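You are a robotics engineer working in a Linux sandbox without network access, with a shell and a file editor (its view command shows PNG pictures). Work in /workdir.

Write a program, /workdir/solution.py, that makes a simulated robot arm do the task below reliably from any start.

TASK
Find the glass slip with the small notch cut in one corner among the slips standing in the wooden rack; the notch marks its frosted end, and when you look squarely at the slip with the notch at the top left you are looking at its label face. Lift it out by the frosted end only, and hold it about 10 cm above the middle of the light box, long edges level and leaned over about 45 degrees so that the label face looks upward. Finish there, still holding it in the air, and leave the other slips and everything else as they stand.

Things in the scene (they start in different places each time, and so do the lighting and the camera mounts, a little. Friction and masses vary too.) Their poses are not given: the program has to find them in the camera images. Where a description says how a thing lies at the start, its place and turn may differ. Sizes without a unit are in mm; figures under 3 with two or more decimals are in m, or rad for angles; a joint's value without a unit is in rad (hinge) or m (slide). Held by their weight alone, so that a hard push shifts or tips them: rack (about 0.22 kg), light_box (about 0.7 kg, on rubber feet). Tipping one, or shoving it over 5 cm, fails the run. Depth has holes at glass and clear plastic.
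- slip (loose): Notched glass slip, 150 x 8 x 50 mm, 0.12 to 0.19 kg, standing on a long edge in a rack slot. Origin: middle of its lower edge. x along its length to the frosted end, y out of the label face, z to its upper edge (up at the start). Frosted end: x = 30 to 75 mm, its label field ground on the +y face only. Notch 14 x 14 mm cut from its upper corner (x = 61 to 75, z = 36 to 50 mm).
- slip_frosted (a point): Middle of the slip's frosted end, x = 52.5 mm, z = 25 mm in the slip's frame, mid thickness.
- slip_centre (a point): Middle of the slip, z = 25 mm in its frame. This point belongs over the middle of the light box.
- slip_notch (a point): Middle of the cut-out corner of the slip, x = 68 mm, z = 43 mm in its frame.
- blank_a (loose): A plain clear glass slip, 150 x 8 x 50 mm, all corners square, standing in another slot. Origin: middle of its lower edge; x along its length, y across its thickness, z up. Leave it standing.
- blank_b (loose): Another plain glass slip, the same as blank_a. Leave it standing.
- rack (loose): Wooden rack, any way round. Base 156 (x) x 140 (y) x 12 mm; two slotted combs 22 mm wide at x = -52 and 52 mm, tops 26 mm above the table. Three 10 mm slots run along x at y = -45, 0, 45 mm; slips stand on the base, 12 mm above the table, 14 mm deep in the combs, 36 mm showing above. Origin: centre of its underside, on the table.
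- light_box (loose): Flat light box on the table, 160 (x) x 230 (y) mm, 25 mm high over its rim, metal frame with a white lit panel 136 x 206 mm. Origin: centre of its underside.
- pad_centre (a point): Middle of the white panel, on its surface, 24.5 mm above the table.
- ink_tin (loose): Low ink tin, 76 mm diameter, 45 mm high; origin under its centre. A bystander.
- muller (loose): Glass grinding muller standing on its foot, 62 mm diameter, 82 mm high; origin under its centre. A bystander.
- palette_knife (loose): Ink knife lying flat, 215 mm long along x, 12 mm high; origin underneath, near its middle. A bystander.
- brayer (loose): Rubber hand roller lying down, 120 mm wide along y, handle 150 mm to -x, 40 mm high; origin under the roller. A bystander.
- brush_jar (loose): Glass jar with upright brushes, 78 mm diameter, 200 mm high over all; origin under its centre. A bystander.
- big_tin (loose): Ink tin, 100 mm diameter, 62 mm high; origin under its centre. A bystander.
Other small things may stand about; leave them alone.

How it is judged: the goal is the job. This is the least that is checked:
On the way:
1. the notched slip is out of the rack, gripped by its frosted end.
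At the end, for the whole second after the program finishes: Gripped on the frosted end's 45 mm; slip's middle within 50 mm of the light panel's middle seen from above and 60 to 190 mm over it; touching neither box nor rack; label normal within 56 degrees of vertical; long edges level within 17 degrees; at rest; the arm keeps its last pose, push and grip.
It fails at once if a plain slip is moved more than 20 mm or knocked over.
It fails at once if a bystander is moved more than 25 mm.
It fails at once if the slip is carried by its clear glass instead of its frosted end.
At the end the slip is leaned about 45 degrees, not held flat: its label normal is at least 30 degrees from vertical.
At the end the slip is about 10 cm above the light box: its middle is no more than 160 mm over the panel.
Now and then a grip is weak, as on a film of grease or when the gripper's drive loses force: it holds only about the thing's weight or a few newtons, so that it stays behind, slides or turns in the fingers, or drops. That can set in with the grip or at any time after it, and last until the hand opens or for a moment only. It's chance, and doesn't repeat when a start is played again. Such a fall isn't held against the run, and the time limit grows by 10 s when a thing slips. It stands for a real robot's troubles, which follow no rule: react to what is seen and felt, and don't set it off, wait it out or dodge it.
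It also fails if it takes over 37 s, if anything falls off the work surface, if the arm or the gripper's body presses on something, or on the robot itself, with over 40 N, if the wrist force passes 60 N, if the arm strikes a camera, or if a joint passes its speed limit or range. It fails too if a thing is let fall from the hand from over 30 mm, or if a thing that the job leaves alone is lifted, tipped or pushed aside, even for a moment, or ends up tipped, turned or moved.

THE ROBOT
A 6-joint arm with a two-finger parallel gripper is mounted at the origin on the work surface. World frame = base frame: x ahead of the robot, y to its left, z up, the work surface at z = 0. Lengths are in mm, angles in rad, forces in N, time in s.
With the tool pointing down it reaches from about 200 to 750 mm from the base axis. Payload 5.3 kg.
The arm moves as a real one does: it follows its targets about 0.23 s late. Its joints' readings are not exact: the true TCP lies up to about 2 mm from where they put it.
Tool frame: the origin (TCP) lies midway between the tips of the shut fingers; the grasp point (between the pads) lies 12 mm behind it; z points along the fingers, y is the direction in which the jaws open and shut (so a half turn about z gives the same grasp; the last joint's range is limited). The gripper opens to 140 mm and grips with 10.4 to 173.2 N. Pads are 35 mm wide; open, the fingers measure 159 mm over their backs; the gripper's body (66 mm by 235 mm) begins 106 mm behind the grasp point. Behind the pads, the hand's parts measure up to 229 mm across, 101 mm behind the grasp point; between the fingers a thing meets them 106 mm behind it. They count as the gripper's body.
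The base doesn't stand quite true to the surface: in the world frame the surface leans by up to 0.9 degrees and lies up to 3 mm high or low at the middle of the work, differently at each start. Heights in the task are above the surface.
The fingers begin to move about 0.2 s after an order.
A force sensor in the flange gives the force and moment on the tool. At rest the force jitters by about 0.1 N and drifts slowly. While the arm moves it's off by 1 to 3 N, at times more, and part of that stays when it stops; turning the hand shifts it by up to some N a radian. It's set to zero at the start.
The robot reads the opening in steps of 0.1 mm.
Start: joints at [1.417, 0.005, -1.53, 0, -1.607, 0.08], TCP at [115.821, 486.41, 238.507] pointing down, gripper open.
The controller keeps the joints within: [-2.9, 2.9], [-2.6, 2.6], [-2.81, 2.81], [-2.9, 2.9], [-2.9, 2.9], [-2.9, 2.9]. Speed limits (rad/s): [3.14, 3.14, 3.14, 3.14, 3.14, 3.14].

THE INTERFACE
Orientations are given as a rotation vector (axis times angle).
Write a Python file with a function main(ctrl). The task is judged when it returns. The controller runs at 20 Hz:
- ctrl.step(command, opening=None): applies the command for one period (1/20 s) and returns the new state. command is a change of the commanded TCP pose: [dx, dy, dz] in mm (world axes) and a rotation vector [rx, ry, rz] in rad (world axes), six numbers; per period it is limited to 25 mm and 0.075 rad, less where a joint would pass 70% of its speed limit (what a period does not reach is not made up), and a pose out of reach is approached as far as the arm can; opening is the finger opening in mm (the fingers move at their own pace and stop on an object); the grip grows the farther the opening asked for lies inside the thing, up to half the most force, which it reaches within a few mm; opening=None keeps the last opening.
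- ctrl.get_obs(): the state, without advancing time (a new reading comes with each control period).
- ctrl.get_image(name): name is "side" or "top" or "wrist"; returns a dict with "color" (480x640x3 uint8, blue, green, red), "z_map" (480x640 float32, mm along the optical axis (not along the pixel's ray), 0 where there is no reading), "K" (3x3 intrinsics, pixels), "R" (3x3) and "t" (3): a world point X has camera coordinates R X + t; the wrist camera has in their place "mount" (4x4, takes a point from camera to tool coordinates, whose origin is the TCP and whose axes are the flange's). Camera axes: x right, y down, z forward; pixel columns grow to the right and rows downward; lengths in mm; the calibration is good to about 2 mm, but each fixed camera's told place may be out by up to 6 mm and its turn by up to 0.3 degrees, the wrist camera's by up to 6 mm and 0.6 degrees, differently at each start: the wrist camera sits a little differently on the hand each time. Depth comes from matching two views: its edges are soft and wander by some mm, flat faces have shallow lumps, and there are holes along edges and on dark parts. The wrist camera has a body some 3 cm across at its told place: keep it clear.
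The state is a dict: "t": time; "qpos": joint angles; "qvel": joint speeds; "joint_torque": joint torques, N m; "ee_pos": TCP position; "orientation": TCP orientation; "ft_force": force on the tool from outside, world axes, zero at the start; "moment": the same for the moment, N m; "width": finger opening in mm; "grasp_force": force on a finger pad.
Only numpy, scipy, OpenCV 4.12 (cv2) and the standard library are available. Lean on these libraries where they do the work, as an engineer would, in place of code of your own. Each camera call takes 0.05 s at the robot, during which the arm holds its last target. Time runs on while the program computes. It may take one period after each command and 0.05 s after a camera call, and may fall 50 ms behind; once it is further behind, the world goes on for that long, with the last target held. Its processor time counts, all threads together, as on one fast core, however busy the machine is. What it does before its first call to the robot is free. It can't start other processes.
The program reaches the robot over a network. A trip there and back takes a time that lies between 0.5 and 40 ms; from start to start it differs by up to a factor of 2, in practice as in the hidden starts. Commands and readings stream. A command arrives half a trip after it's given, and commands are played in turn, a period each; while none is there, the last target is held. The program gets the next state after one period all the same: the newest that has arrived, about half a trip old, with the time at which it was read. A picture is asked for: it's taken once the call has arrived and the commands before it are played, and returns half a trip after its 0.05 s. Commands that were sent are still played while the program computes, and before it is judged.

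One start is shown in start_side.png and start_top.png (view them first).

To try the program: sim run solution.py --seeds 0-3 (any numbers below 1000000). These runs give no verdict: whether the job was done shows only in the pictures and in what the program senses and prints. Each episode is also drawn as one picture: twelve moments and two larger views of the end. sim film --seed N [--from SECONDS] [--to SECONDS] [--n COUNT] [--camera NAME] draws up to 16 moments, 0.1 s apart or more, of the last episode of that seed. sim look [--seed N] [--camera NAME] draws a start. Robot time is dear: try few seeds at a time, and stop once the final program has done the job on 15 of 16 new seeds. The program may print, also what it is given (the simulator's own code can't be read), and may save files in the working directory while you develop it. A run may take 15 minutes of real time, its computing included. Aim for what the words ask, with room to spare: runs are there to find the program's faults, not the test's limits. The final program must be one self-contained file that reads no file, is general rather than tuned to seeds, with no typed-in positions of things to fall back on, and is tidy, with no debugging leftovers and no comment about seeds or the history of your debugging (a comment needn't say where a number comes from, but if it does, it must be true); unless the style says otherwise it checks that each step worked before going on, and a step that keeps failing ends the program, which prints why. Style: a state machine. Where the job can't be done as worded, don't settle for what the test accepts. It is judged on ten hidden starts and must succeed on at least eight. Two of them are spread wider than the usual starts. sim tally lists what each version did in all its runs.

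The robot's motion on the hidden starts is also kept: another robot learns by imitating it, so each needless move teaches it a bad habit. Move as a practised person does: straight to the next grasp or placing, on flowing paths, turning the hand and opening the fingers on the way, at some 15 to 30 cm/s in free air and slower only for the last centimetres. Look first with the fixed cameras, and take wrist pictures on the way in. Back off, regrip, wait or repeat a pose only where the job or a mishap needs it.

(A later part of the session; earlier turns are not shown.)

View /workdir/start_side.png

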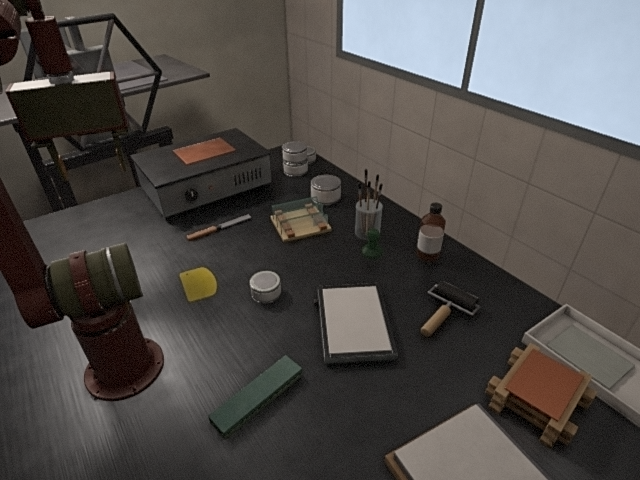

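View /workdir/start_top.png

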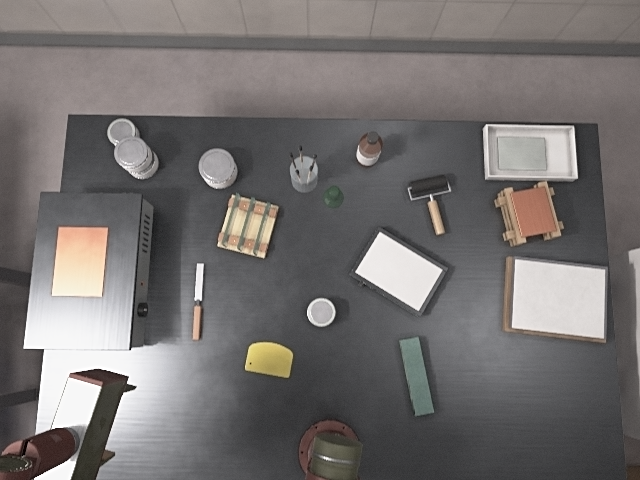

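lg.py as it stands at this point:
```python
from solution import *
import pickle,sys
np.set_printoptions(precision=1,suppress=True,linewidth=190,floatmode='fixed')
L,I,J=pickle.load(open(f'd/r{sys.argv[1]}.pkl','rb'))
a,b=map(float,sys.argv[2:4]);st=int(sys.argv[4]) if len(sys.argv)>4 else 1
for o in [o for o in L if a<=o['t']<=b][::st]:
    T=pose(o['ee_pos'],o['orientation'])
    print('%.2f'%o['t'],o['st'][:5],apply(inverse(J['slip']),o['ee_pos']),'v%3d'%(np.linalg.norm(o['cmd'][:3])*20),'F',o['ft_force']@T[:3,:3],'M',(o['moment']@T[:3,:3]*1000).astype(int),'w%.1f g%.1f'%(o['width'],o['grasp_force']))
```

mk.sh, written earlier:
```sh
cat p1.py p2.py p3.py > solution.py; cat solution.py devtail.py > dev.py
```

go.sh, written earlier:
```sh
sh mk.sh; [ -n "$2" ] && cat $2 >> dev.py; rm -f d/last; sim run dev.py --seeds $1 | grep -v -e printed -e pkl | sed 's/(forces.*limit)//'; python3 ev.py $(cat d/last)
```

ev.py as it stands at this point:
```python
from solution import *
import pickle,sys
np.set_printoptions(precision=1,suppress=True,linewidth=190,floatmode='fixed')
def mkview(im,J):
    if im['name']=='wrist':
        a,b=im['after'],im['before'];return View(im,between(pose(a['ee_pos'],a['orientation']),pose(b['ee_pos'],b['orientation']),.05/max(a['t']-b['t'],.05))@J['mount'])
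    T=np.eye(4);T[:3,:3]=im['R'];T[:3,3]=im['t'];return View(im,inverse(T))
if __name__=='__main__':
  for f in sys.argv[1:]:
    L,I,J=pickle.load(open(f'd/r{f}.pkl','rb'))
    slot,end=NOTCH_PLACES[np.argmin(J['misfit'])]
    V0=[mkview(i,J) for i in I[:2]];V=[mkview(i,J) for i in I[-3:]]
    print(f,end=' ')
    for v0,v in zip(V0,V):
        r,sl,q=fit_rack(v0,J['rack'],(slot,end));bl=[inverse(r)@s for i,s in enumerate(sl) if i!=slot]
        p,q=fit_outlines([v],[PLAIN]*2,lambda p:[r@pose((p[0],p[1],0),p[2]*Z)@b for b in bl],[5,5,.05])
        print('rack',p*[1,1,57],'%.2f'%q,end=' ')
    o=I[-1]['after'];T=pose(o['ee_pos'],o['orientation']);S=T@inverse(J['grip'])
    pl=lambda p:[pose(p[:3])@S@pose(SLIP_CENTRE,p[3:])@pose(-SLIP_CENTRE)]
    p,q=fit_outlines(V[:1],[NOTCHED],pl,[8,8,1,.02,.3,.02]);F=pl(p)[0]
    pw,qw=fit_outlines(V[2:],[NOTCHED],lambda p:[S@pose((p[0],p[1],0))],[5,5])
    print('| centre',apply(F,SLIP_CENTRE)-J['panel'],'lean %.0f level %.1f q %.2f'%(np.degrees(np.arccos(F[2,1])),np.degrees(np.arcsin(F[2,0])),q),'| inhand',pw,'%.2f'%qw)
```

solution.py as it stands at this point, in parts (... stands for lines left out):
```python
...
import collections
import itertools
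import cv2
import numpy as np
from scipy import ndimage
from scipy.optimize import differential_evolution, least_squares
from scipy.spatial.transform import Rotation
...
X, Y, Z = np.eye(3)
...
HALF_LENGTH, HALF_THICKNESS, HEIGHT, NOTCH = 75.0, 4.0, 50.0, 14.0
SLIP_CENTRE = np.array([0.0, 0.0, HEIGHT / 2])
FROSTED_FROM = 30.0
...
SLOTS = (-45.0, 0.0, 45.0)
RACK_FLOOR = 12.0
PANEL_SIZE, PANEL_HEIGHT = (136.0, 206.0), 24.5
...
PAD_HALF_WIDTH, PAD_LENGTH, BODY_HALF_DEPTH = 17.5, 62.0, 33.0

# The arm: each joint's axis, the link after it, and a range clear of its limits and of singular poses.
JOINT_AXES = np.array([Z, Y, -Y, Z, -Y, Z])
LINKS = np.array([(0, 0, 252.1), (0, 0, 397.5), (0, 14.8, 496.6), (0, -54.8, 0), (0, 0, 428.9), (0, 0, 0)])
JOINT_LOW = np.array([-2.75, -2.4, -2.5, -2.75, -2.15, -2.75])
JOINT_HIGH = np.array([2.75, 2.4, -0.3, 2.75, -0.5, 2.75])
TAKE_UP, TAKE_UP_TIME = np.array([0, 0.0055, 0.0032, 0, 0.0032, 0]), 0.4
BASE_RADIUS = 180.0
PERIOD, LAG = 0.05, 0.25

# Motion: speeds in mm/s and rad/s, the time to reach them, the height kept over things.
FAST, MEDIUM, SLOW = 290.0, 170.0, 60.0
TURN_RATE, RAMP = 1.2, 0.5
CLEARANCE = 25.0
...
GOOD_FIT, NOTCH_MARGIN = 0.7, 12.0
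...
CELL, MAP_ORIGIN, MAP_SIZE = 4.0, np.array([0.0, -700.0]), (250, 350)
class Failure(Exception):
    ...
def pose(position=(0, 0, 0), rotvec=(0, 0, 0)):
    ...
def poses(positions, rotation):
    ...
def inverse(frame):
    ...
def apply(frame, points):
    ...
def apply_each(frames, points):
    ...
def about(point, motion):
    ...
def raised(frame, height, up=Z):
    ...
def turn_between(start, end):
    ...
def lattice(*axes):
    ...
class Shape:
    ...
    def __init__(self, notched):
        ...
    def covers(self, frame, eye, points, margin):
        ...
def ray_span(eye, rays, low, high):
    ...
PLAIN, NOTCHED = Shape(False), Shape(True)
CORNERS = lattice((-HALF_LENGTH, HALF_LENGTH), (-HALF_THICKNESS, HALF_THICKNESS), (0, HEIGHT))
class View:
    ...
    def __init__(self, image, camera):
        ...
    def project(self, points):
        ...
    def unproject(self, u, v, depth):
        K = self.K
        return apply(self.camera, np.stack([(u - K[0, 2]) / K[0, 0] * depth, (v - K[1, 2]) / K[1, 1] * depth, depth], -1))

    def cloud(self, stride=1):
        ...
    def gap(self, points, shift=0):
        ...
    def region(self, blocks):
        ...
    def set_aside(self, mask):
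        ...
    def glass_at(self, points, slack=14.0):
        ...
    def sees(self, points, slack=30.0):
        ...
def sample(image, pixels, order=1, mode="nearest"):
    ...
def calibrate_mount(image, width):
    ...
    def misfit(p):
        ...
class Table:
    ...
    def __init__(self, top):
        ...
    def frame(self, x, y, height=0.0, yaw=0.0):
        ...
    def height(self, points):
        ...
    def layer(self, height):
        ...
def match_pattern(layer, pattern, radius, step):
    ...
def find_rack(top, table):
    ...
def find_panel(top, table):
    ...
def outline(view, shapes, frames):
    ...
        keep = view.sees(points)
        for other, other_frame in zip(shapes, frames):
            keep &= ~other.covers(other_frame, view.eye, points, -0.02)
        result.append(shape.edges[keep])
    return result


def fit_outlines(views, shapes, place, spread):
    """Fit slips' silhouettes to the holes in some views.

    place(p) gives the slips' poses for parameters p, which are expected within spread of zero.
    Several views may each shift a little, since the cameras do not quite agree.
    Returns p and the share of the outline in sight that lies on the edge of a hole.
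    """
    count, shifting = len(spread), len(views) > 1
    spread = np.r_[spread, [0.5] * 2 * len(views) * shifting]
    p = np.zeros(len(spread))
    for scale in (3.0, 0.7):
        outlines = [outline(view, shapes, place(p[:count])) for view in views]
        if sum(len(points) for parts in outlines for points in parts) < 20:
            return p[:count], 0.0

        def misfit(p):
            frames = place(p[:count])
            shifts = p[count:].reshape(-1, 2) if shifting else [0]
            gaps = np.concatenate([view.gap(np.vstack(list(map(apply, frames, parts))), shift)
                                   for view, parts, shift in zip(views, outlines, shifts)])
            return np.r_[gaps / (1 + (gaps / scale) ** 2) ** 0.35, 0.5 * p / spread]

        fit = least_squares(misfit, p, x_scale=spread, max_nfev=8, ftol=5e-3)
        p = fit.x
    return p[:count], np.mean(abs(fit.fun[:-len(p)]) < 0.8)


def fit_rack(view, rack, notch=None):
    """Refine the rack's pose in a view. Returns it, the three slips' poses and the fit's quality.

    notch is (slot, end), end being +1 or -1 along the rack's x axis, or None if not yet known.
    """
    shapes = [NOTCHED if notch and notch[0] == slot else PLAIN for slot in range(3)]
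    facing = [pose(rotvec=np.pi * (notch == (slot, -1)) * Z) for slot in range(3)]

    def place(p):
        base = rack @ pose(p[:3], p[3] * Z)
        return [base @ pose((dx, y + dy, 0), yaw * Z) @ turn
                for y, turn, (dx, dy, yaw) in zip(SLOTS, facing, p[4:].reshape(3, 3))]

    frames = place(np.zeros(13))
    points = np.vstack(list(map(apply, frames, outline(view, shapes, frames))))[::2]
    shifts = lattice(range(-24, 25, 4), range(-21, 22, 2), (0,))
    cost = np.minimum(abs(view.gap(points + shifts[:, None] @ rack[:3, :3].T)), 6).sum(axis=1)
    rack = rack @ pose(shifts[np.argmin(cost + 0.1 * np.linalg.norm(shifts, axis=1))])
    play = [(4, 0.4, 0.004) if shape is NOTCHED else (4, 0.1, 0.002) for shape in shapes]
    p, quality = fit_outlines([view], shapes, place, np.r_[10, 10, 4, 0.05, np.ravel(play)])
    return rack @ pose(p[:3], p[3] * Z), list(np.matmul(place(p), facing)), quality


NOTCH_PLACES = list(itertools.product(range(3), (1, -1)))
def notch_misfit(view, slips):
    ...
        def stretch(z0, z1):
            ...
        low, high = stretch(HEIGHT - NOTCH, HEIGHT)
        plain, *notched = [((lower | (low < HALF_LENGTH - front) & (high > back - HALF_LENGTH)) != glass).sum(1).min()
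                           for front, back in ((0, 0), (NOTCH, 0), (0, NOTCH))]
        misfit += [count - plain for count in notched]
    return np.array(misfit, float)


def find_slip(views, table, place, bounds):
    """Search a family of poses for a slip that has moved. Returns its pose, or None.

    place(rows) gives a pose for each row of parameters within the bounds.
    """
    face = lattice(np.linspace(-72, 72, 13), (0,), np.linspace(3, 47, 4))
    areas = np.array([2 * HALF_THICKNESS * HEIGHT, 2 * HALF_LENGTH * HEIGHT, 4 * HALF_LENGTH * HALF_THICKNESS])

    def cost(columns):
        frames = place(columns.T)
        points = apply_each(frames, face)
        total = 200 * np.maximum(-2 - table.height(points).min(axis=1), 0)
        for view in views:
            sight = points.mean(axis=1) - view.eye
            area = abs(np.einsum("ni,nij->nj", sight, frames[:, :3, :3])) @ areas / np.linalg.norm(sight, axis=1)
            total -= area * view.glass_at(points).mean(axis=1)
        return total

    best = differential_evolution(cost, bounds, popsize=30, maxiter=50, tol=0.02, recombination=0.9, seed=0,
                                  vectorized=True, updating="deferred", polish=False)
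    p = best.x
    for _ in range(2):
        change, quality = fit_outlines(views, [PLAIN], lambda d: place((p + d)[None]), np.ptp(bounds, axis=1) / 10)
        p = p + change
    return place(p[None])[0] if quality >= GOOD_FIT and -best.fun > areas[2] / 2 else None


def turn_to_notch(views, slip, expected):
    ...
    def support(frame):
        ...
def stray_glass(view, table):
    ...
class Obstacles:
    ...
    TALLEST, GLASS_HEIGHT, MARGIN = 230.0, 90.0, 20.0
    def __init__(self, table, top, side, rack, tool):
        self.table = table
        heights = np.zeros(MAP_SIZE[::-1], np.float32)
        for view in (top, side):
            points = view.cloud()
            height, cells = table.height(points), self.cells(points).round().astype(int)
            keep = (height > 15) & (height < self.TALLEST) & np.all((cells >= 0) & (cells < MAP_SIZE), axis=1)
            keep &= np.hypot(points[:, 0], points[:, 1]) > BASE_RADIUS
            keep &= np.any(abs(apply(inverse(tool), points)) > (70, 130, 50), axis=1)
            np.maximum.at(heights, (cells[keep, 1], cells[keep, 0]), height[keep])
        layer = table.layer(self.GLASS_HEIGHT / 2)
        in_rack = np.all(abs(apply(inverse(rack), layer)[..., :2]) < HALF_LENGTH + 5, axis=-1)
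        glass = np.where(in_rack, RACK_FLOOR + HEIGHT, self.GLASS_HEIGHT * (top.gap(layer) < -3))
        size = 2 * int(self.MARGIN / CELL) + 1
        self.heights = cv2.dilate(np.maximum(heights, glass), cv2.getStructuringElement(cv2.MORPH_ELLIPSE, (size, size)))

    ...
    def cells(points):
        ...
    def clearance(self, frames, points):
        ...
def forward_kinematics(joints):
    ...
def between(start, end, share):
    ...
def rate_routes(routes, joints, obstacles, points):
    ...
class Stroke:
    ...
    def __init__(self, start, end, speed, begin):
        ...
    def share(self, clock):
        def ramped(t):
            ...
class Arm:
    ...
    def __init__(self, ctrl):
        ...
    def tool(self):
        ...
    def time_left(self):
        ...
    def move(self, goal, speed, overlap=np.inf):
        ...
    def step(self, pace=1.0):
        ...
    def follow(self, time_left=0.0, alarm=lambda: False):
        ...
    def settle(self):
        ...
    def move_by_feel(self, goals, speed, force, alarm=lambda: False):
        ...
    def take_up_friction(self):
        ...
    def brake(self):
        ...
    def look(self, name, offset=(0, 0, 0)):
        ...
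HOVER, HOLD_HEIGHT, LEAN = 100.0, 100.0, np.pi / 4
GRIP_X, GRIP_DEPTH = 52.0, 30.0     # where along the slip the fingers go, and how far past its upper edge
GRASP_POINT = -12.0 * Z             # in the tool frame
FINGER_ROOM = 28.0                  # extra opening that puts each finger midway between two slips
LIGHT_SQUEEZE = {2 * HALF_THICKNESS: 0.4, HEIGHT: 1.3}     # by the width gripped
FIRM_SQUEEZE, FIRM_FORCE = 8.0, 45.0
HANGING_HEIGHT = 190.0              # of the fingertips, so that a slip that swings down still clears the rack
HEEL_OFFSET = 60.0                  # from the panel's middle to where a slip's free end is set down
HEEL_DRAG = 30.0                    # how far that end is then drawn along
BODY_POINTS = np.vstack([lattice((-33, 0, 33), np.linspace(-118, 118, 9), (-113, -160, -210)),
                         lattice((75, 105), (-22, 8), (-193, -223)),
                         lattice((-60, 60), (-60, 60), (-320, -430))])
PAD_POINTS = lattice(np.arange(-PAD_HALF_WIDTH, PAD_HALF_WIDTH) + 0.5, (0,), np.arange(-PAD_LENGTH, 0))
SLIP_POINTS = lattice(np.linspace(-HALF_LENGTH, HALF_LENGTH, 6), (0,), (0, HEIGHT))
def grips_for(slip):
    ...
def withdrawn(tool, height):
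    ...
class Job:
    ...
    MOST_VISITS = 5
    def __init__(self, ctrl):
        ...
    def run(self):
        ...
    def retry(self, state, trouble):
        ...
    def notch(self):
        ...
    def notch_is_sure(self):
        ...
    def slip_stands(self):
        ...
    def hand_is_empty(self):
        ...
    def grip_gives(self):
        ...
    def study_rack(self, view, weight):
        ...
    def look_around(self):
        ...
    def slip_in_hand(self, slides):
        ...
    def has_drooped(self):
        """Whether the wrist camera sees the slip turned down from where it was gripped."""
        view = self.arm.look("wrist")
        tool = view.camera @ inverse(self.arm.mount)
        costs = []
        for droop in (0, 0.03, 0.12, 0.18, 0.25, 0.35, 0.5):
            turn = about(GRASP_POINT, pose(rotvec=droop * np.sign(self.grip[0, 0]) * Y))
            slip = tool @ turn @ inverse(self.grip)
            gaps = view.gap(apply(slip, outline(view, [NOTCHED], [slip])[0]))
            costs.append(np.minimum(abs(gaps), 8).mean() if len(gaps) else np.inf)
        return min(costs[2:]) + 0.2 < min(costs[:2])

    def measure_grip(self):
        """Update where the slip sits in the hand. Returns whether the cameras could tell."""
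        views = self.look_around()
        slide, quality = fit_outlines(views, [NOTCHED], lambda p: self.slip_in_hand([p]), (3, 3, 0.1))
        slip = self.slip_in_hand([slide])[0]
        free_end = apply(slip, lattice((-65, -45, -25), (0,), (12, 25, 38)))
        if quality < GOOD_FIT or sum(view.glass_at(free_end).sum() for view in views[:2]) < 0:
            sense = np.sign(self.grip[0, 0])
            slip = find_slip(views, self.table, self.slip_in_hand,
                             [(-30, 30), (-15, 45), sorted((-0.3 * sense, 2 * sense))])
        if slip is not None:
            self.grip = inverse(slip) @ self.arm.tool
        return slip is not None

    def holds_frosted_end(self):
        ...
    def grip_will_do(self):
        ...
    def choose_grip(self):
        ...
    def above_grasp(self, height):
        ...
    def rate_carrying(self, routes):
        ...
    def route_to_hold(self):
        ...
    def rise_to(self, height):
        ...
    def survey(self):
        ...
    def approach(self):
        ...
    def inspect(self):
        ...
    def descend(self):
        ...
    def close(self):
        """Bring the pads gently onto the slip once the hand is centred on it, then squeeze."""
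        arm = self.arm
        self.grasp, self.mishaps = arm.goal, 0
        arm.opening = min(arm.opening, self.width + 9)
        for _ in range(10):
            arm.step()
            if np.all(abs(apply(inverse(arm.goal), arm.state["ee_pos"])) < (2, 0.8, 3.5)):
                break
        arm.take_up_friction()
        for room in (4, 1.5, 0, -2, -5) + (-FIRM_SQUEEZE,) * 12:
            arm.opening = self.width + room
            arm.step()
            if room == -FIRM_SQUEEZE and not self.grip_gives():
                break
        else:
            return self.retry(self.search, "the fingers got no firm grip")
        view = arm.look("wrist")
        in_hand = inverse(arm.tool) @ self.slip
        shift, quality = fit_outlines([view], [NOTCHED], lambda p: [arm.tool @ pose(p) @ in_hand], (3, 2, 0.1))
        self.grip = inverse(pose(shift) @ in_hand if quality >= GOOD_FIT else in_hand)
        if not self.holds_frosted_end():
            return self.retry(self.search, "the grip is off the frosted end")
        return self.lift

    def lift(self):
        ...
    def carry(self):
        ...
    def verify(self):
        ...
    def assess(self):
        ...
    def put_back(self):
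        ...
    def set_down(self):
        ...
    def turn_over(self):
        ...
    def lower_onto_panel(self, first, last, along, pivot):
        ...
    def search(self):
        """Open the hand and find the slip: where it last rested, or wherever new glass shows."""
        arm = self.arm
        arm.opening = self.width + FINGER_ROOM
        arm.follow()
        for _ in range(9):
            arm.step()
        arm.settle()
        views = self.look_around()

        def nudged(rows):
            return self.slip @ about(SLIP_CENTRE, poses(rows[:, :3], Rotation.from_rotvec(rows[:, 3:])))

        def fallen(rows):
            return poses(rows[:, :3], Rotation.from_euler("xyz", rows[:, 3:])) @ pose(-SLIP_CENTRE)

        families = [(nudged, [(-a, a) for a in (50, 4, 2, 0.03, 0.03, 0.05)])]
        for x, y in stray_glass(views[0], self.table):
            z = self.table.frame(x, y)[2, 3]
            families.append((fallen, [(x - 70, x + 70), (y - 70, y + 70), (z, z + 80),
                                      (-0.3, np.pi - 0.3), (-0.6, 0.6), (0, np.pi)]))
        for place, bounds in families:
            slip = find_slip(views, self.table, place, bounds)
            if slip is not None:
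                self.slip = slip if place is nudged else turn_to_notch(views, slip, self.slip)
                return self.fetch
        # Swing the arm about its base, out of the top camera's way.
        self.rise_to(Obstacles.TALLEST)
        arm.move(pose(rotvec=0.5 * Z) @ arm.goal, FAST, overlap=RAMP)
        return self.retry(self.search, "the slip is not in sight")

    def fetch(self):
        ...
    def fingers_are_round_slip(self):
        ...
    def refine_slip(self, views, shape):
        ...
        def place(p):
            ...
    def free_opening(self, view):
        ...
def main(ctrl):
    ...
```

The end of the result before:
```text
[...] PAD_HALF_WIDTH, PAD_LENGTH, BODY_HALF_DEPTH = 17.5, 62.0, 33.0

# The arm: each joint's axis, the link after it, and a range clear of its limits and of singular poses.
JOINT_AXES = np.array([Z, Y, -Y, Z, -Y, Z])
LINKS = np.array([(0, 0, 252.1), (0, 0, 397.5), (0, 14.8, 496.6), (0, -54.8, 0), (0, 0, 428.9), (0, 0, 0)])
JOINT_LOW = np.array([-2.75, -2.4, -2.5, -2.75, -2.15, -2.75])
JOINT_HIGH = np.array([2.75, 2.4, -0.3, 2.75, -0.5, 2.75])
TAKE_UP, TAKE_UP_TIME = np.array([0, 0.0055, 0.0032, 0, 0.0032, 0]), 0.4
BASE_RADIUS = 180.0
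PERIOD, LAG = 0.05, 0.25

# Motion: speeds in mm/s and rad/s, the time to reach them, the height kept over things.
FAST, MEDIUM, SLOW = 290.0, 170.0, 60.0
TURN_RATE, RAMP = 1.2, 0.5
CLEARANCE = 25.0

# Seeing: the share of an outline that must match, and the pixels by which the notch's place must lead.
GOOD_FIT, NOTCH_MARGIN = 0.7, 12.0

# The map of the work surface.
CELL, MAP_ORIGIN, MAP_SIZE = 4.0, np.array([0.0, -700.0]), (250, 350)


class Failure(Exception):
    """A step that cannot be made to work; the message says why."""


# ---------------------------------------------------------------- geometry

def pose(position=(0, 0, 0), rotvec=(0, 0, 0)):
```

```bash
cd /workdir; python3 lg.py 31223 5.4 6.2 2 | awk '{print $1,$2,$NF}' | tr '\n' ';'; echo; python3 lg.py 55240 15.7 17 2| awk '{print $1,$2,$NF}' | tr '\n' ';'; echo; cat > t7.py <<'E'
from ev import *
import glob
for f in glob.glob('d/r*.pkl'):
    L,I,J=pickle.load(open(f,'rb'));W=[i for i in I if i['st']=='lift']
    if not W:continue
    view=mkview(W[-1],J);tool=view.camera@inverse(J['mount']);c=[];n=[]
    for droop in (0,.03,.12,.18,.25,.35,.5):
        slip=tool@about(GRASP_POINT,pose(rotvec=droop*np.sign(J['grip'][0,0])*Y))@inverse(J['grip'])
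        g=view.gap(apply(slip,outline(view,[NOTCHED],[slip])[0]));c.append(round(float(np.minimum(abs(g),8).mean()),2));n.append(len(g))
    print(f,J['grip'][0,0].round(),c,n[0])
L,I,J=pickle.load(open('d/r55240.pkl','rb'));out=[]
for im in [i for i in I if i['name']=='wrist'][-6:-3]:
    v=mkview(im,J);c=im['color'].copy();c[v.holes>0]//=2;print(im['st'])
    for F,col in((J['slip'],(0,0,255)),(v.camera@inverse(J['mount'])@inverse(J['grip']),(0,255,0))):
        for p in v.project(apply(F,outline(v,[NOTCHED],[F])[0]))[0]:cv2.circle(c,tuple(p.round().astype(int)),1,col,-1)
    out.append(c)
cv2.imwrite('m.png',np.hstack(out));print(J['grip'][:3,3])
E
python3 t7.py
```

View /workdir/m.png

```text
5.43 lift g86.6;5.53 lift g17.1;5.63 lift g10.9;5.73 asses g10.8;5.83 asses g10.8;5.93 asses g86.6;6.20 asses g86.6;
15.73 close g0.0;15.83 close g67.7;16.00 lift g86.6;16.10 lift g86.6;16.20 lift g86.6;16.30 lift g86.6;16.40 lift g86.6;16.50 lift g86.6;16.60 lift g86.6;16.70 lift g86.6;16.80 lift g86.6;16.90 lift g86.6;17.00 asses g86.6;
d/r48876.pkl 1.0 [0.71, 0.79, 1.6, 2.01, 2.25, 2.58, 3.0] 29
d/r55240.pkl -1.0 [1.29, 1.41, 1.82, 2.07, 2.43, 2.9, 3.54] 67
d/r57046.pkl -1.0 [0.8, 0.74, 0.85, 1.05, 1.22, 1.82, 2.37] 58
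d/r41443.pkl 1.0 [0.37, 0.66, 1.56, 1.96, 2.41, 2.58, 3.02] 27
d/r19609.pkl 1.0 [0.5, 0.7, 1.54, 2.0, 2.32, 2.63, 3.16] 29
d/r52043.pkl 1.0 [0.54, 0.72, 1.48, 1.9, 2.18, 2.57, 2.91] 29
d/r48350.pkl -1.0 [0.44, 0.38, 0.89, 1.28, 1.69, 2.6, 3.16] 56
d/r37715.pkl 1.0 [0.52, 0.67, 1.5, 1.81, 2.02, 2.3, 2.69] 26
d/r4783.pkl -1.0 [0.36, 0.4, 1.01, 1.34, 1.94, 2.65, 3.39] 53
d/r33826.pkl 1.0 [7.81, 7.85, 7.77, 7.77, 7.73, 7.37, 7.22] 49
d/r30828.pkl 1.0 [0.31, 0.59, 1.38, 1.84, 2.09, 2.39, 2.77] 29
d/r13653.pkl 1.0 [0.53, 0.57, 1.18, 1.67, 2.08, 2.47, 2.76] 36
d/r65020.pkl 1.0 [0.52, 0.57, 1.25, 1.73, 1.85, 2.19, 2.59] 31
d/r42558.pkl 1.0 [0.35, 0.61, 1.39, 1.82, 2.17, 2.41, 2.68] 26
d/r42517.pkl 1.0 [0.39, 0.59, 1.39, 1.75, 2.11, 2.5, 2.95] 29
d/r22402.pkl 1.0 [0.24, 0.49, 1.38, 1.8, 2.21, 2.53, 2.98] 28
set_down
search
close
[44.6 -0.1 21.8]
```

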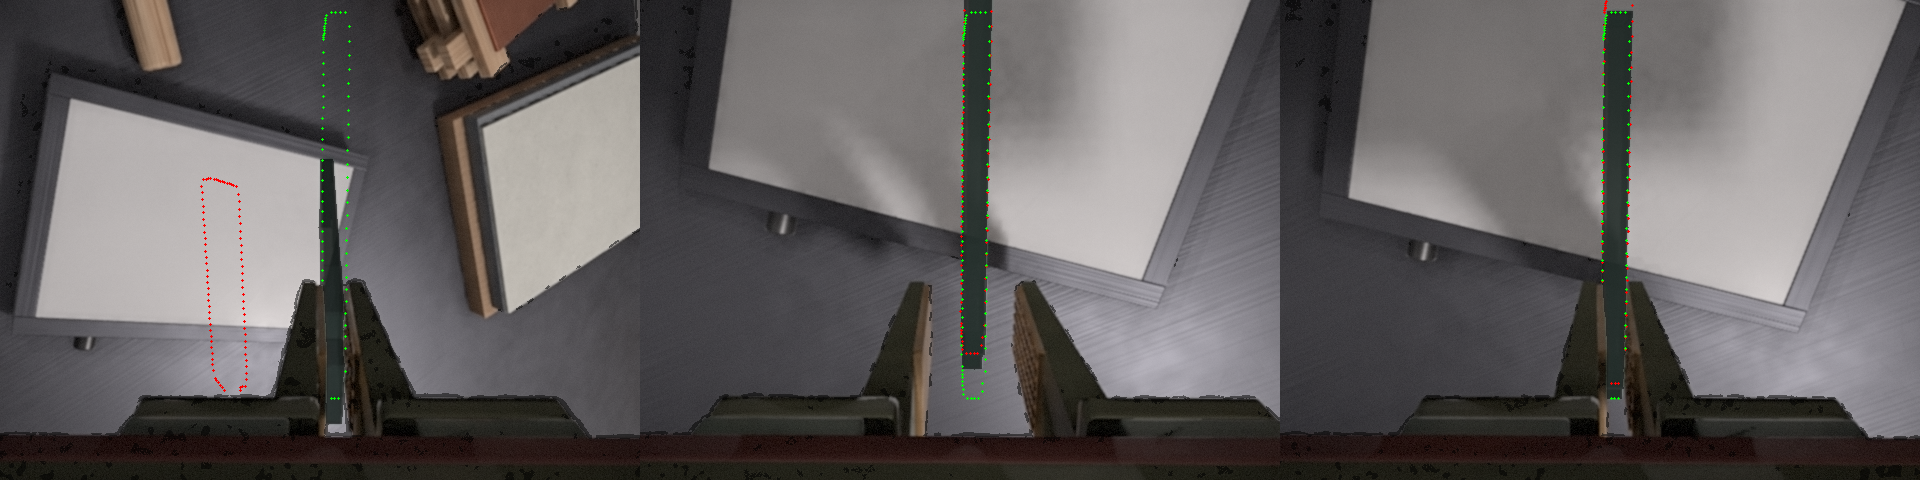

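```bash
cd /workdir; python3 - <<'E'
s=open('p1.py').read()
s=s.replace("def find_slip(views, table, place","def find_slip(views, table, shape, place").replace("fit_outlines(views, [PLAIN], lambda d","fit_outlines(views, [shape], lambda d")
s=s.replace('''        K = self.K
        return apply(self.camera, np.stack([(u - K[0, 2]) / K[0, 0] * depth, (v - K[1, 2]) / K[1, 1] * depth, depth], -1))
''','''        return apply(self.camera, np.stack([u * depth, v * depth, depth], -1) @ inverse(self.K).T)
''')
s=s.replace('''def fit_outlines(''','''def outline_error(view, slip):
    """Mean distance, in pixels, from the notched slip's outline to the edge of a hole."""
    gaps = view.gap(apply(slip, outline(view, [NOTCHED], [slip])[0]))
    return np.minimum(abs(gaps), 8).mean() if len(gaps) else np.inf


def fit_outlines(''')
s=s.replace("0.0032, 0]), 0.4\n","0.0032, 0]), 0.4    # a lead that just fails to move them\n")
open('p1.py','w').write(s)
s=open('p2.py').read()
s=s.replace('''        size = 2 * int(self.MARGIN / CELL) + 1
''','''        disc = cv2.getStructuringElement(cv2.MORPH_ELLIPSE, (2 * int(self.MARGIN / CELL) + 1,) * 2)
''').replace("cv2.getStructuringElement(cv2.MORPH_ELLIPSE, (size, size))","disc")
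open('p2.py','w').write(s)
s=open('p3.py').read()
a=s.index("        costs = []\n");b=s.index("    def measure_grip")
s=s[:a]+'''        axis = np.sign(self.grip[0, 0]) * Y
        errors = [outline_error(view, tool @ about(GRASP_POINT, pose(rotvec=droop * axis)) @ inverse(self.grip))
                  for droop in (0, 0.03, 0.12, 0.18, 0.25, 0.35, 0.5, 0.65, 0.8)]
        return min(errors[2:]) + 0.3 < min(errors[:2])

'''+s[b:]
s=s.replace("find_slip(views, self.table, self.slip_in_hand","find_slip(views, self.table, NOTCHED, self.slip_in_hand")
s=s.replace("[(nudged, [","[(NOTCHED, nudged, [").replace("((fallen, [","((PLAIN, fallen, [").replace("                                      (-0.3, np.pi","                                             (-0.3, np.pi")
s=s.replace("for place, bounds in families","for shape, place, bounds in families").replace("self.table, place, bounds)","self.table, shape, place, bounds)").replace("if place is nudged","if shape is NOTCHED")
s=s.replace('''        in_hand = inverse(arm.tool) @ self.slip
''','''        along = min(range(-10, 11, 2), key=lambda x: outline_error(view, self.slip @ pose(x * X)) + 0.02 * abs(x))
        in_hand = inverse(arm.tool) @ self.slip @ pose(along * X)
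''')
open('p3.py','w').write(s)
E
sed -i "s/'| inhand',pw/'| grip',J['grip'][:3,3],pw/" ev.py
(cat hook.txt; echo "TMAX=26;FAULTS={55240:('carry',0.1,7.93,999),57046:('lift',0.1,7.93,999)};DEFAULT=lambda k:('none',0,0,0)") > h.py; sh go.sh 11,1,108,110 h.py; awk 'length>120' solution.py
```

```text
seed 11: ran (20.17 s, 0.46 s of it while the program computed)
  peaks : {'wrist_N': 4.59, 'joint_speed': 0.34}
    survey@0.0 q1.00 5 [-5  2] q0.99 5 [-21   3] approach@0.2 q0.87 5 [-106   20] descend@1.7 q0.93 5 [-157   18] close@2.8 q1.00 lift@3.8 carry@4.8 FAULT ('carry', 0.1, 7.93, 999) 4.90 the grip gave on the way; next: assess
    assess@5.3 set_down@5.7 q0.40 q0.90 q0.92 search@13.8 q0.99 q0.99 fetch@14.4 close@15.1 q1.00 lift@15.9 carry@16.9 verify@18.1 q0.95 Done: the notched slip is held over the light box, label up.
    
    end 18.7 q [ 0.11  0.33 -1.73 -0.72 -1.46  0.6 ] w 7.638000000000001 f 86.6
seed 1: ran (16.83 s, 0.62 s of it while the program computed)
  peaks : {'wrist_N': 3.16, 'joint_speed': 0.28}
    survey@0.0 q1.00 2 [-3  2] q0.94 2 [-15  20] approach@0.2 q0.95 2 [-125   33] descend@3.6 q0.97 2 [-176   27] close@4.8 q1.00 lift@5.4 FAULT ('lift', 0.1, 7.93, 999) 5.53 the grip gave on lifting; next: assess
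    assess@5.7 put_back@5.9 search@6.7 q1.00 q1.00 fetch@7.3 close@8.1 q1.00 lift@8.7 the grip gave on lifting; next: assess
    assess@9.0 put_back@9.0 search@9.8 q1.00 q1.00 fetch@10.4 close@11.2 q1.00 lift@11.7 carry@12.7 verify@14.7 q0.97 Done: the notched slip is held over the light box, label up.
    
    end 15.4 q [ 0.79  0.53 -1.43 -0.38 -1.88  1.06] w 7.638000000000001 f 86.6
seed 108: ran (11.18 s, 0.29 s of it while the program computed)
  peaks : {'wrist_N': 3.17, 'joint_speed': 0.3}
    survey@0.0 q1.00 2 [0 0] q0.90 1 [-24  25] approach@0.2 q0.96 1 [-54  29] descend@3.8 q0.94 1 [-59  29] close@5.0 q1.00 lift@5.6 carry@6.6 verify@9.2 q0.99 Done: the notched slip is held over the light box, label up.
    
    end 9.7 q [-0.12  0.45 -1.41  0.82 -1.26 -0.11] w 7.638000000000001 f 86.6
seed 110: ran (10.57 s, 0.26 s of it while the program computed)
  peaks : {'wrist_N': 3.03, 'joint_speed': 0.22}
    survey@0.0 q1.00 0 [-1  0] q0.94 0 [-19   6] approach@0.2 q0.95 0 [-123   12] descend@3.6 q0.97 0 [-130   12] close@4.8 q1.00 lift@5.4 carry@6.4 verify@8.6 q0.99 Done: the notched slip is held over the light box, label up.
    
    end 9.1 q [ 0.05  0.52 -1.31  0.81 -1.34 -0.15] w 7.638000000000001 f 86.6
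seed 1 drawn, picture: /workdir/pics/film_89_1.png
seed 11 drawn, picture: /workdir/pics/film_89_11.png
seed 108 drawn, picture: /workdir/pics/film_89_108.png
seed 110 drawn, picture: /workdir/pics/film_89_110.png
4 run
30828 rack [-0.0 -0.0  0.0] 1.00 rack [-0.0 -0.0 -0.1] 0.92 | centre [ -2.3  -4.2 100.9] lean 45 level 1.4 q 1.00 | grip [51.2 -0.5 20.4] [0.2 0.0] 0.97
57269 rack [-0.0 -0.0  0.0] 1.00 rack [ 0.0  0.1 -0.1] 0.94 | centre [-14.2  -2.3  99.5] lean 45 level -0.9 q 1.00 | grip [52.8 -0.3 22.1] [ 0.0 -0.2] 0.97
57046 rack [-0.0 -0.2  0.1] 1.00 rack [-0.1 -0.2  0.2] 0.91 | centre [ -6.3   7.4 100.4] lean 45 level -0.9 q 1.00 | grip [51.6  0.3 21.8] [ 0.1 -0.1] 1.00
55240 rack [-0.0 -0.1  0.0] 1.00 rack [-0.2 -0.1  0.1] 0.99 | centre [ -7.0  -1.3 101.1] lean 45 level -1.8 q 1.00 | grip [51.5  0.1 22.2] [ 0.4 -0.1] 1.00
```

```bash
cd /workdir; python3 lg.py 57046 8.6 9.3 2 | awk '{print $1,$2,$NF}' | tr '\n' ';'; echo; sh mk.sh; sim run solution.py --seeds 5000-5015 | grep -v -e printed -e drawn | sed 's/(forces.*limit)//'; python3 - <<'E'
import glob,cv2,numpy as np
T=[]
for s in range(5000,5016):
    c=cv2.imread(glob.glob(f'/workdir/pics/film_*_{s}.png')[-1])[675:]
    t=np.hstack([cv2.resize(c[:,170:430],(180,310)),c[60:370,700:1160]]);cv2.putText(t,str(s),(5,300),0,.7,(0,255,255),2);T.append(t)
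T+=[T[0]*0]*2
cv2.imwrite('/workdir/m.png',np.vstack([np.hstack(T[i:i+3]) for i in range(0,18,3)]))
E
```

View /workdir/m.png

```text
8.62 close g0.0;8.78 lift g86.6;8.88 lift g31.5;8.98 lift g27.2;9.08 put_b g27.2;9.18 put_b g27.2;9.28 put_b g19.7;
seed 5000: ran (10.13 s, 0.23 s of it while the program computed)
  peaks : {'wrist_N': 3.74, 'joint_speed': 0.31}
    Done: the notched slip is held over the light box, label up.
seed 5001: ran (9.97 s, 0.28 s of it while the program computed)
  peaks : {'wrist_N': 3.52, 'joint_speed': 0.22}
    Done: the notched slip is held over the light box, label up.
seed 5002: ran (9.1 s, 0.3 s of it while the program computed)
  peaks : {'wrist_N': 3.3, 'joint_speed': 0.37}
    Done: the notched slip is held over the light box, label up.
seed 5003: ran (9.66 s, 0.29 s of it while the program computed)
  peaks : {'wrist_N': 3.58, 'joint_speed': 0.22}
    Done: the notched slip is held over the light box, label up.
seed 5004: ran (10.11 s, 0.26 s of it while the program computed)
  peaks : {'wrist_N': 3.44, 'joint_speed': 0.31}
    Done: the notched slip is held over the light box, label up.
seed 5005: ran (9.82 s, 0.28 s of it while the program computed)
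  peaks : {'wrist_N': 3.09, 'joint_speed': 0.26}
    Done: the notched slip is held over the light box, label up.
seed 5006: ran (9.17 s, 0.28 s of it while the program computed)
  peaks : {'wrist_N': 3.43, 'joint_speed': 0.36}
    Done: the notched slip is held over the light box, label up.
seed 5007: ran (9.78 s, 0.29 s of it while the program computed)
  peaks : {'wrist_N': 3.45, 'joint_speed': 0.28}
    Done: the notched slip is held over the light box, label up.
seed 5008: ran (9.36 s, 0.26 s of it while the program computed)
  peaks : {'wrist_N': 3.68, 'joint_speed': 0.3}
    Done: the notched slip is held over the light box, label up.
seed 5009: ran (8.77 s, 0.24 s of it while the program computed)
  peaks : {'wrist_N': 3.47, 'joint_speed': 0.25}
    Done: the notched slip is held over the light box, label up.
seed 5010: ran (9.75 s, 0.27 s of it while the program computed)
  peaks : {'wrist_N': 3.72, 'joint_speed': 0.33}
    Done: the notched slip is held over the light box, label up.
seed 5011: ran (8.64 s, 0.27 s of it while the program computed)
  peaks : {'wrist_N': 3.29, 'joint_speed': 0.22}
    the notch is not where it seemed from afar; next: approach
    Done: the notched slip is held over the light box, label up.
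seed 5012: ran (10.34 s, 0.25 s of it while the program computed)
  peaks : {'wrist_N': 3.67, 'joint_speed': 0.24}
    Done: the notched slip is held over the light box, label up.
seed 5013: ran (10.37 s, 0.29 s of it while the program computed)
  peaks : {'wrist_N': 2.99, 'joint_speed': 0.31}
    Done: the notched slip is held over the light box, label up.
seed 5014: ran (10.19 s, 0.24 s of it while the program computed)
  peaks : {'wrist_N': 3.78, 'joint_speed': 0.35}
    Done: the notched slip is held over the light box, label up.
seed 5015: ran (10.32 s, 0.23 s of it while the program computed)
  peaks : {'wrist_N': 2.88, 'joint_speed': 0.31}
    Done: the notched slip is held over the light box, label up.
16 run
```

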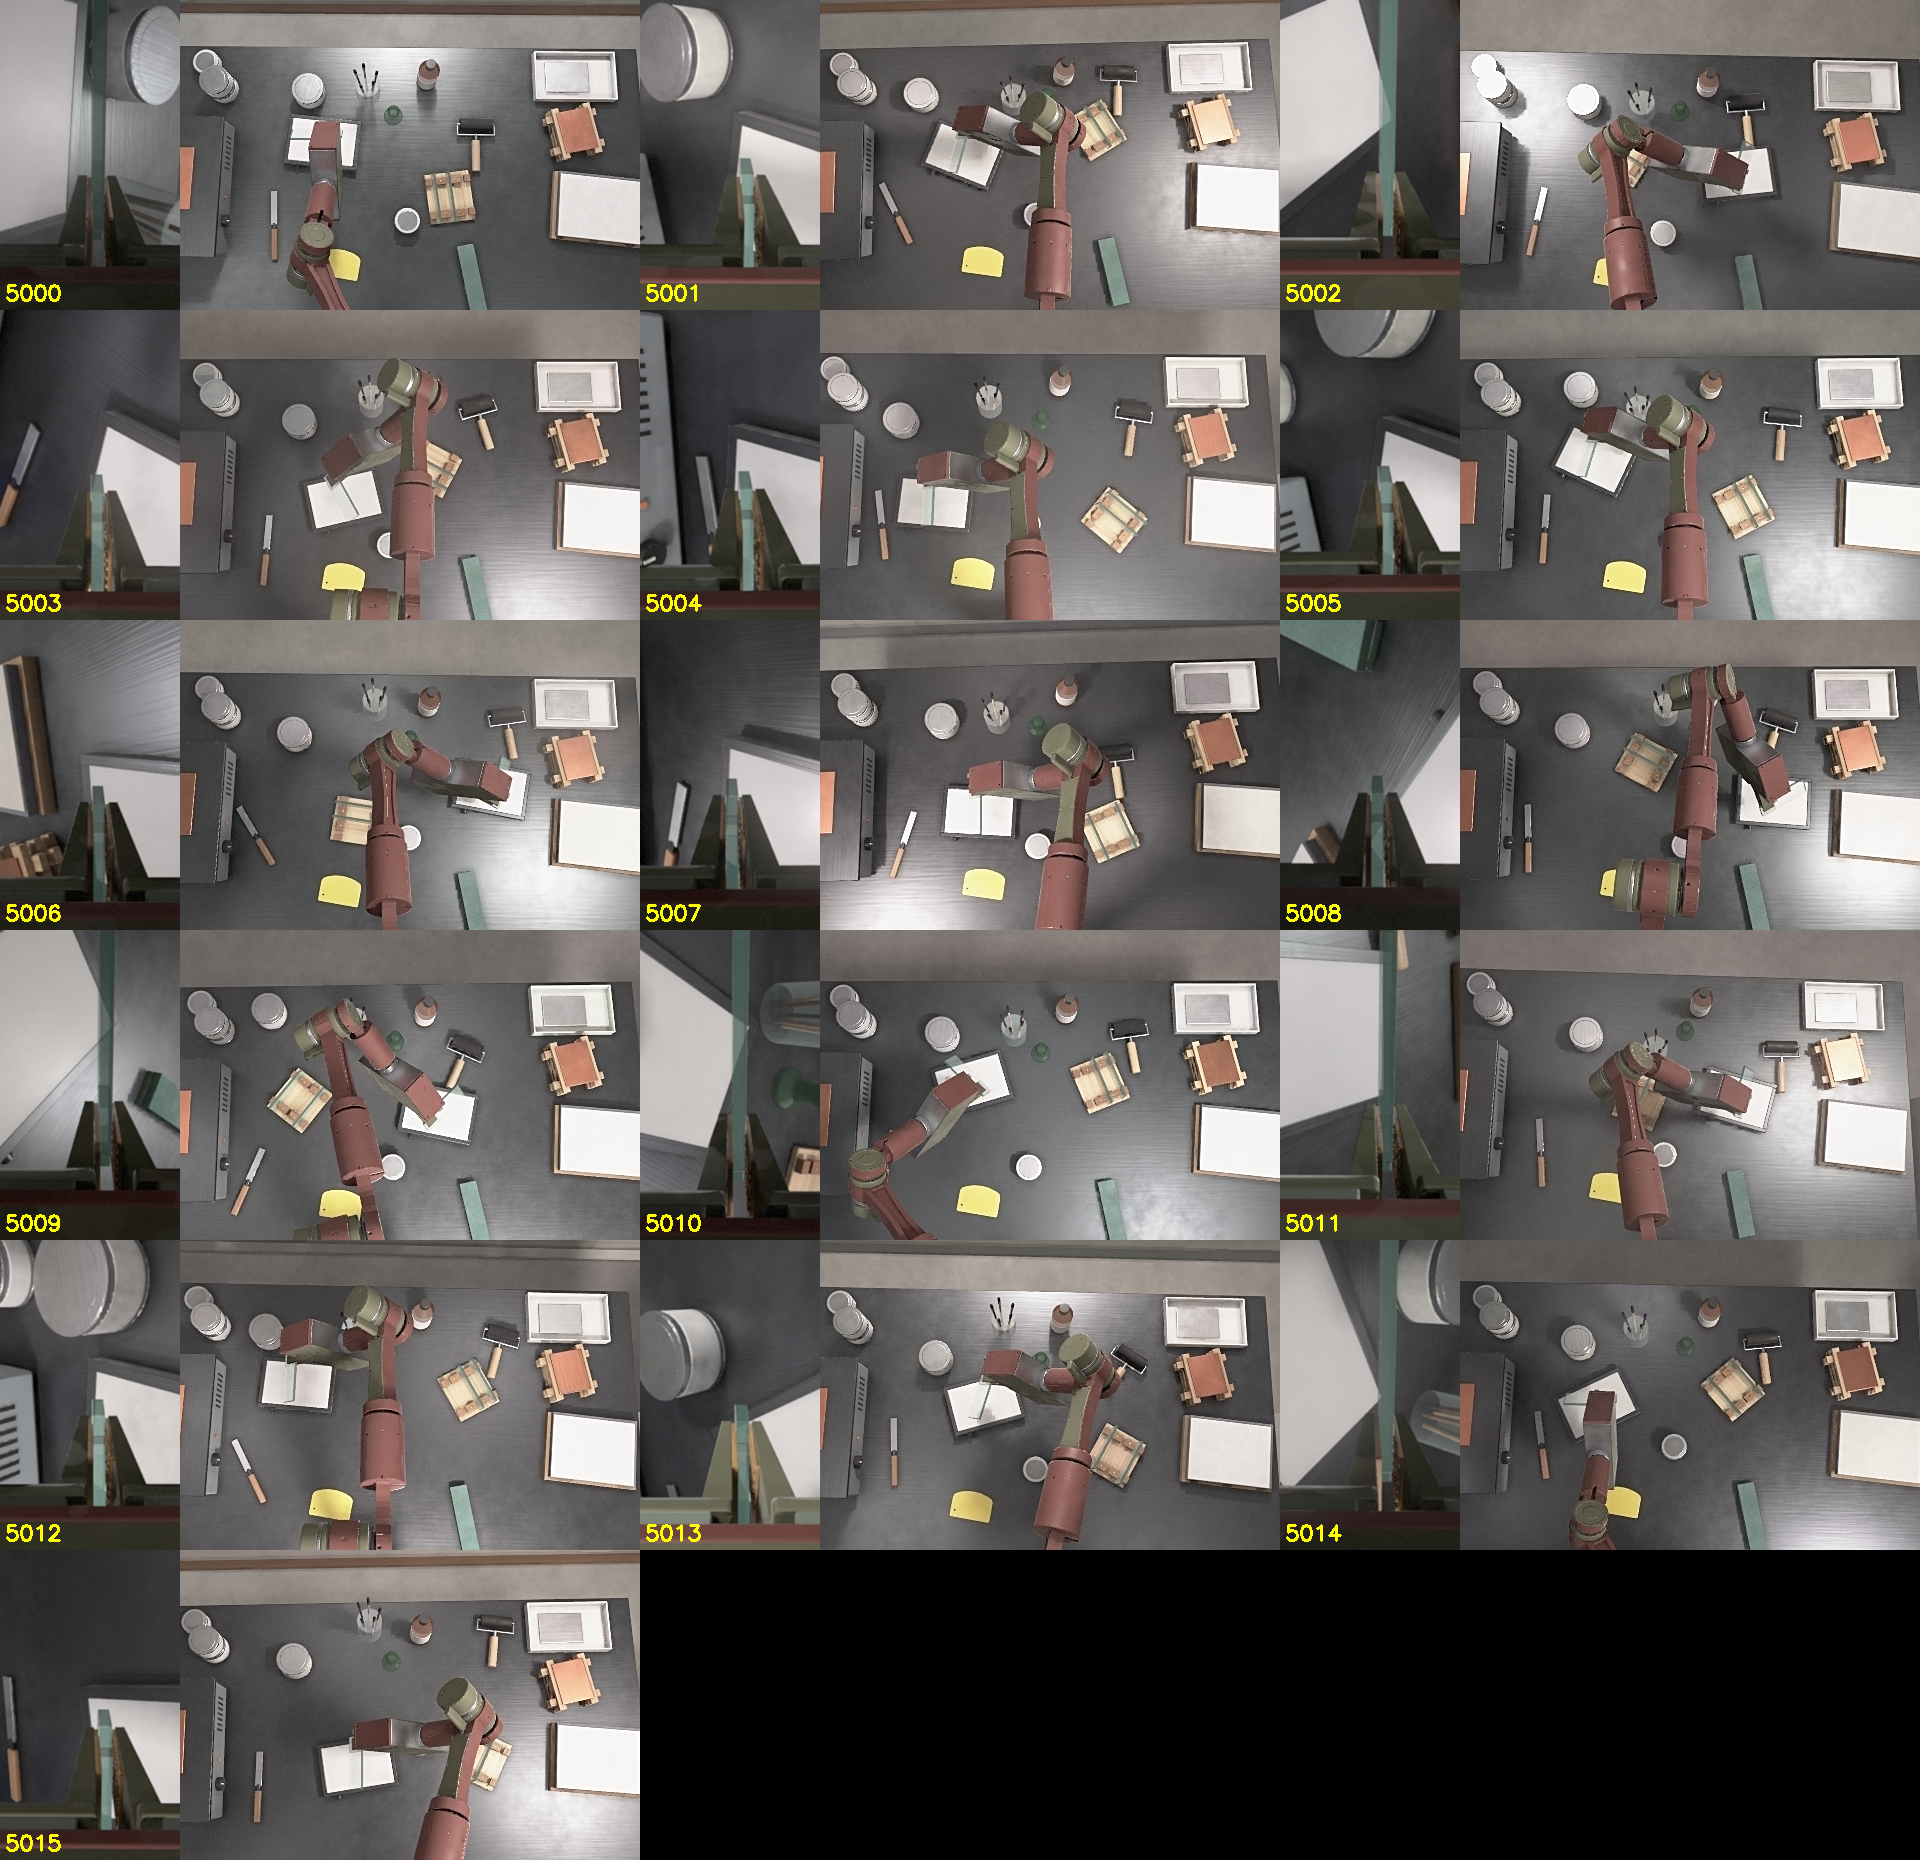

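```bash
cd /workdir; sim film --seed 5011 --from 2.1 --to 6.0 --n 12 --camera wrist; python3 -c "
import cv2,glob,os
f=max(glob.glob('pics/part_*_5011.png'),key=os.path.getmtime);cv2.imwrite('m.png',cv2.resize(cv2.imread(f),None,fx=1.65,fy=1.65,interpolation=2))"; grep -n -i -e 'open(' -e pickle -e seed -e debug -e 'print(' solution.py; wc -l solution.py; sim tally | tail -8
```

View /workdir/m.png

```text
picture: /workdir/pics/part_5_5011.png
417:    best = differential_evolution(cost, bounds, popsize=30, maxiter=50, tol=0.02, recombination=0.9, seed=0,
737:        print(f"{trouble}; next: {state.__name__}")
988:        print("Done: the notched slip is held over the light box, label up.")
1201:        print("Stopped:", failure)
1201 solution.py
version 11, dev.py: 3 runs, on seeds 2,4,7; peak wrist force 6 N, highest fall 88 mm, largest shift of a thing to be left alone 0 mm
version 12, sv.py: 20 runs, on seeds 100-119; peak wrist force 0 N, highest fall 0 mm, largest shift of a thing to be left alone 0 mm
version 13, dev.py: 4 runs, on seeds 103,108-109,119; peak wrist force 4 N, highest fall 0 mm, largest shift of a thing to be left alone 1 mm
version 14, dev.py: 4 runs, on seeds 7-10; peak wrist force 26 N, highest fall 52 mm, largest shift of a thing to be left alone 5 mm
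version 15, dev.py: 5 runs, on seeds 1,4-5,9,11; peak wrist force 8 N, highest fall 0 mm, largest shift of a thing to be left alone 26 mm
version 16, dev.py: 3 runs, on seeds 6,11-12; peak wrist force 6 N, highest fall 0 mm, largest shift of a thing to be left alone 1 mm
version 17, dev.py: 4 runs, on seeds 1,11,108,110; peak wrist force 5 N, highest fall 1 mm, largest shift of a thing to be left alone 0 mm
version 18, solution.py as it stands: 16 runs, on seeds 5000-5015; peak wrist force 4 N, highest fall 0 mm, largest shift of a thing to be left alone 2 mm
```

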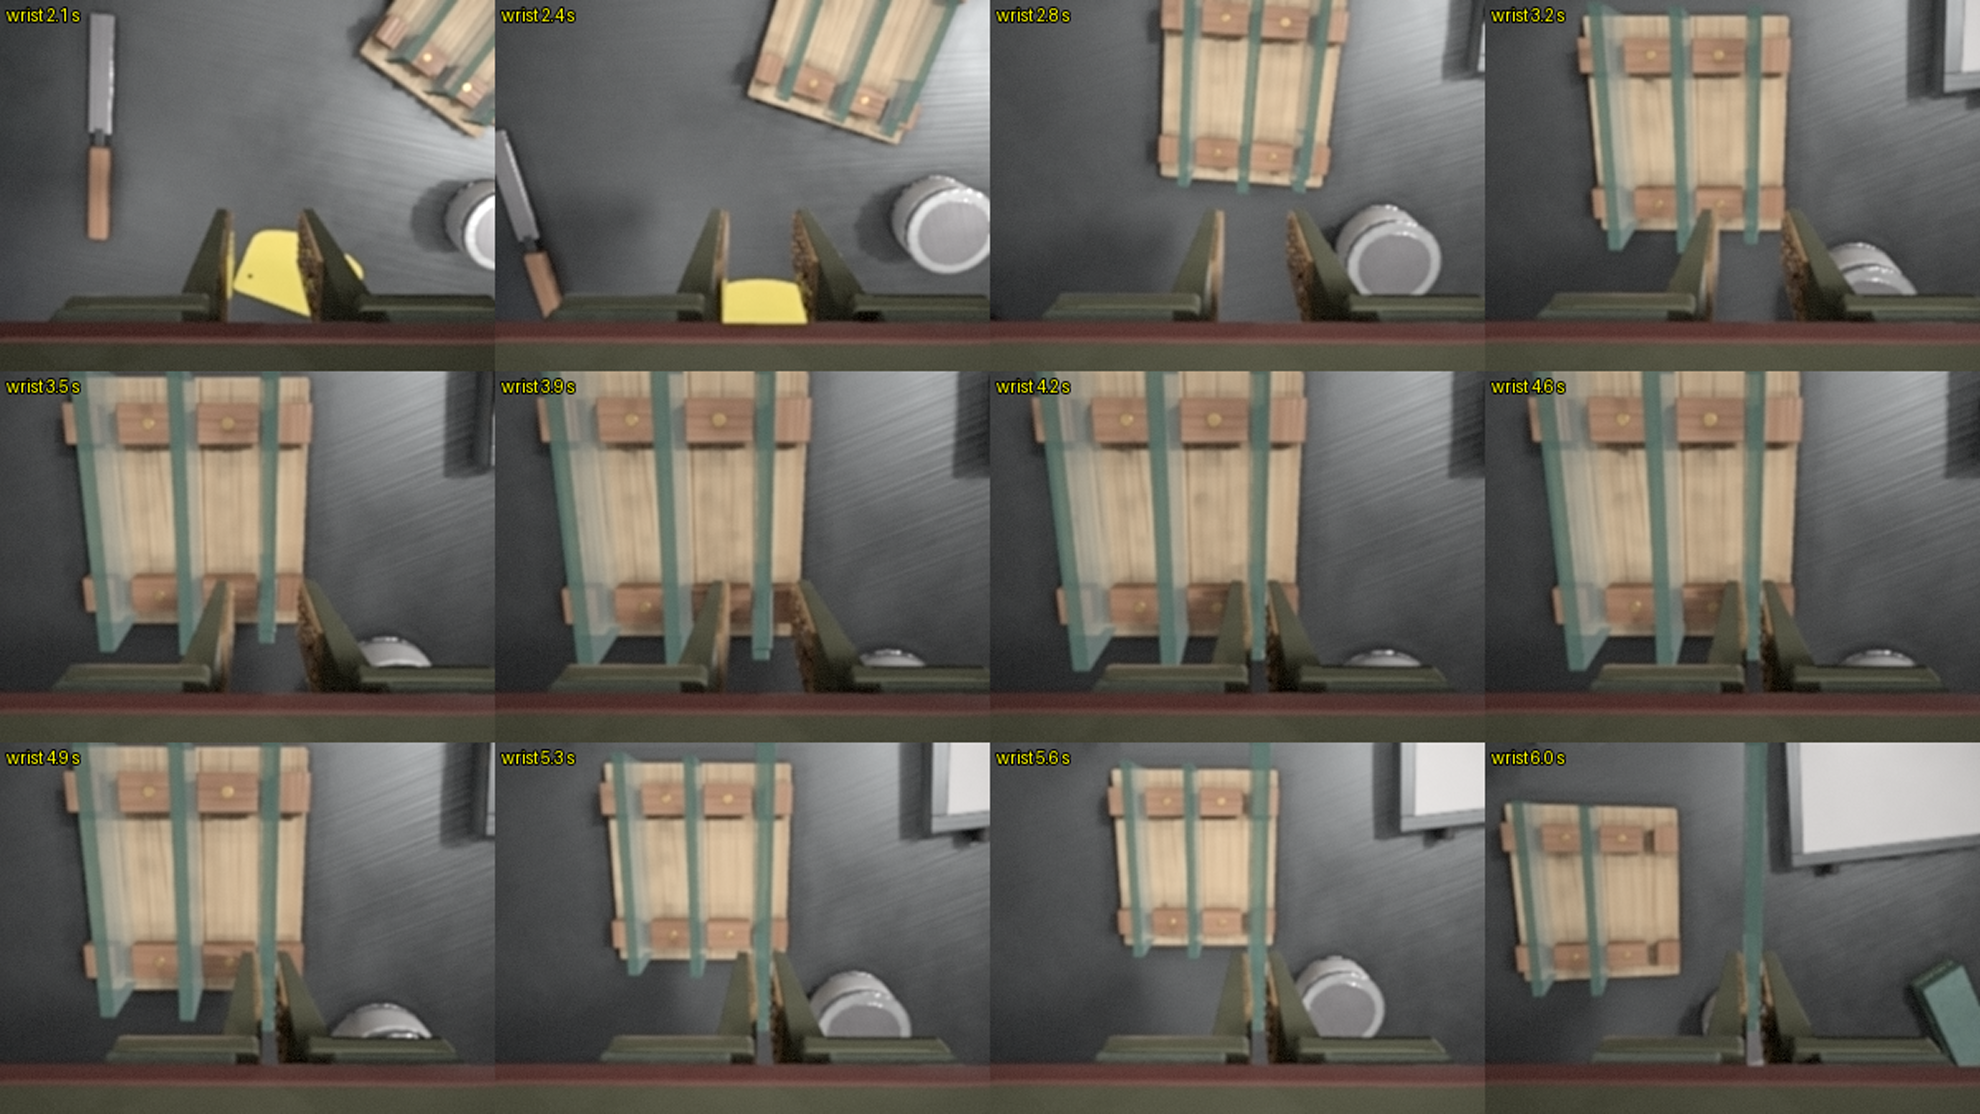

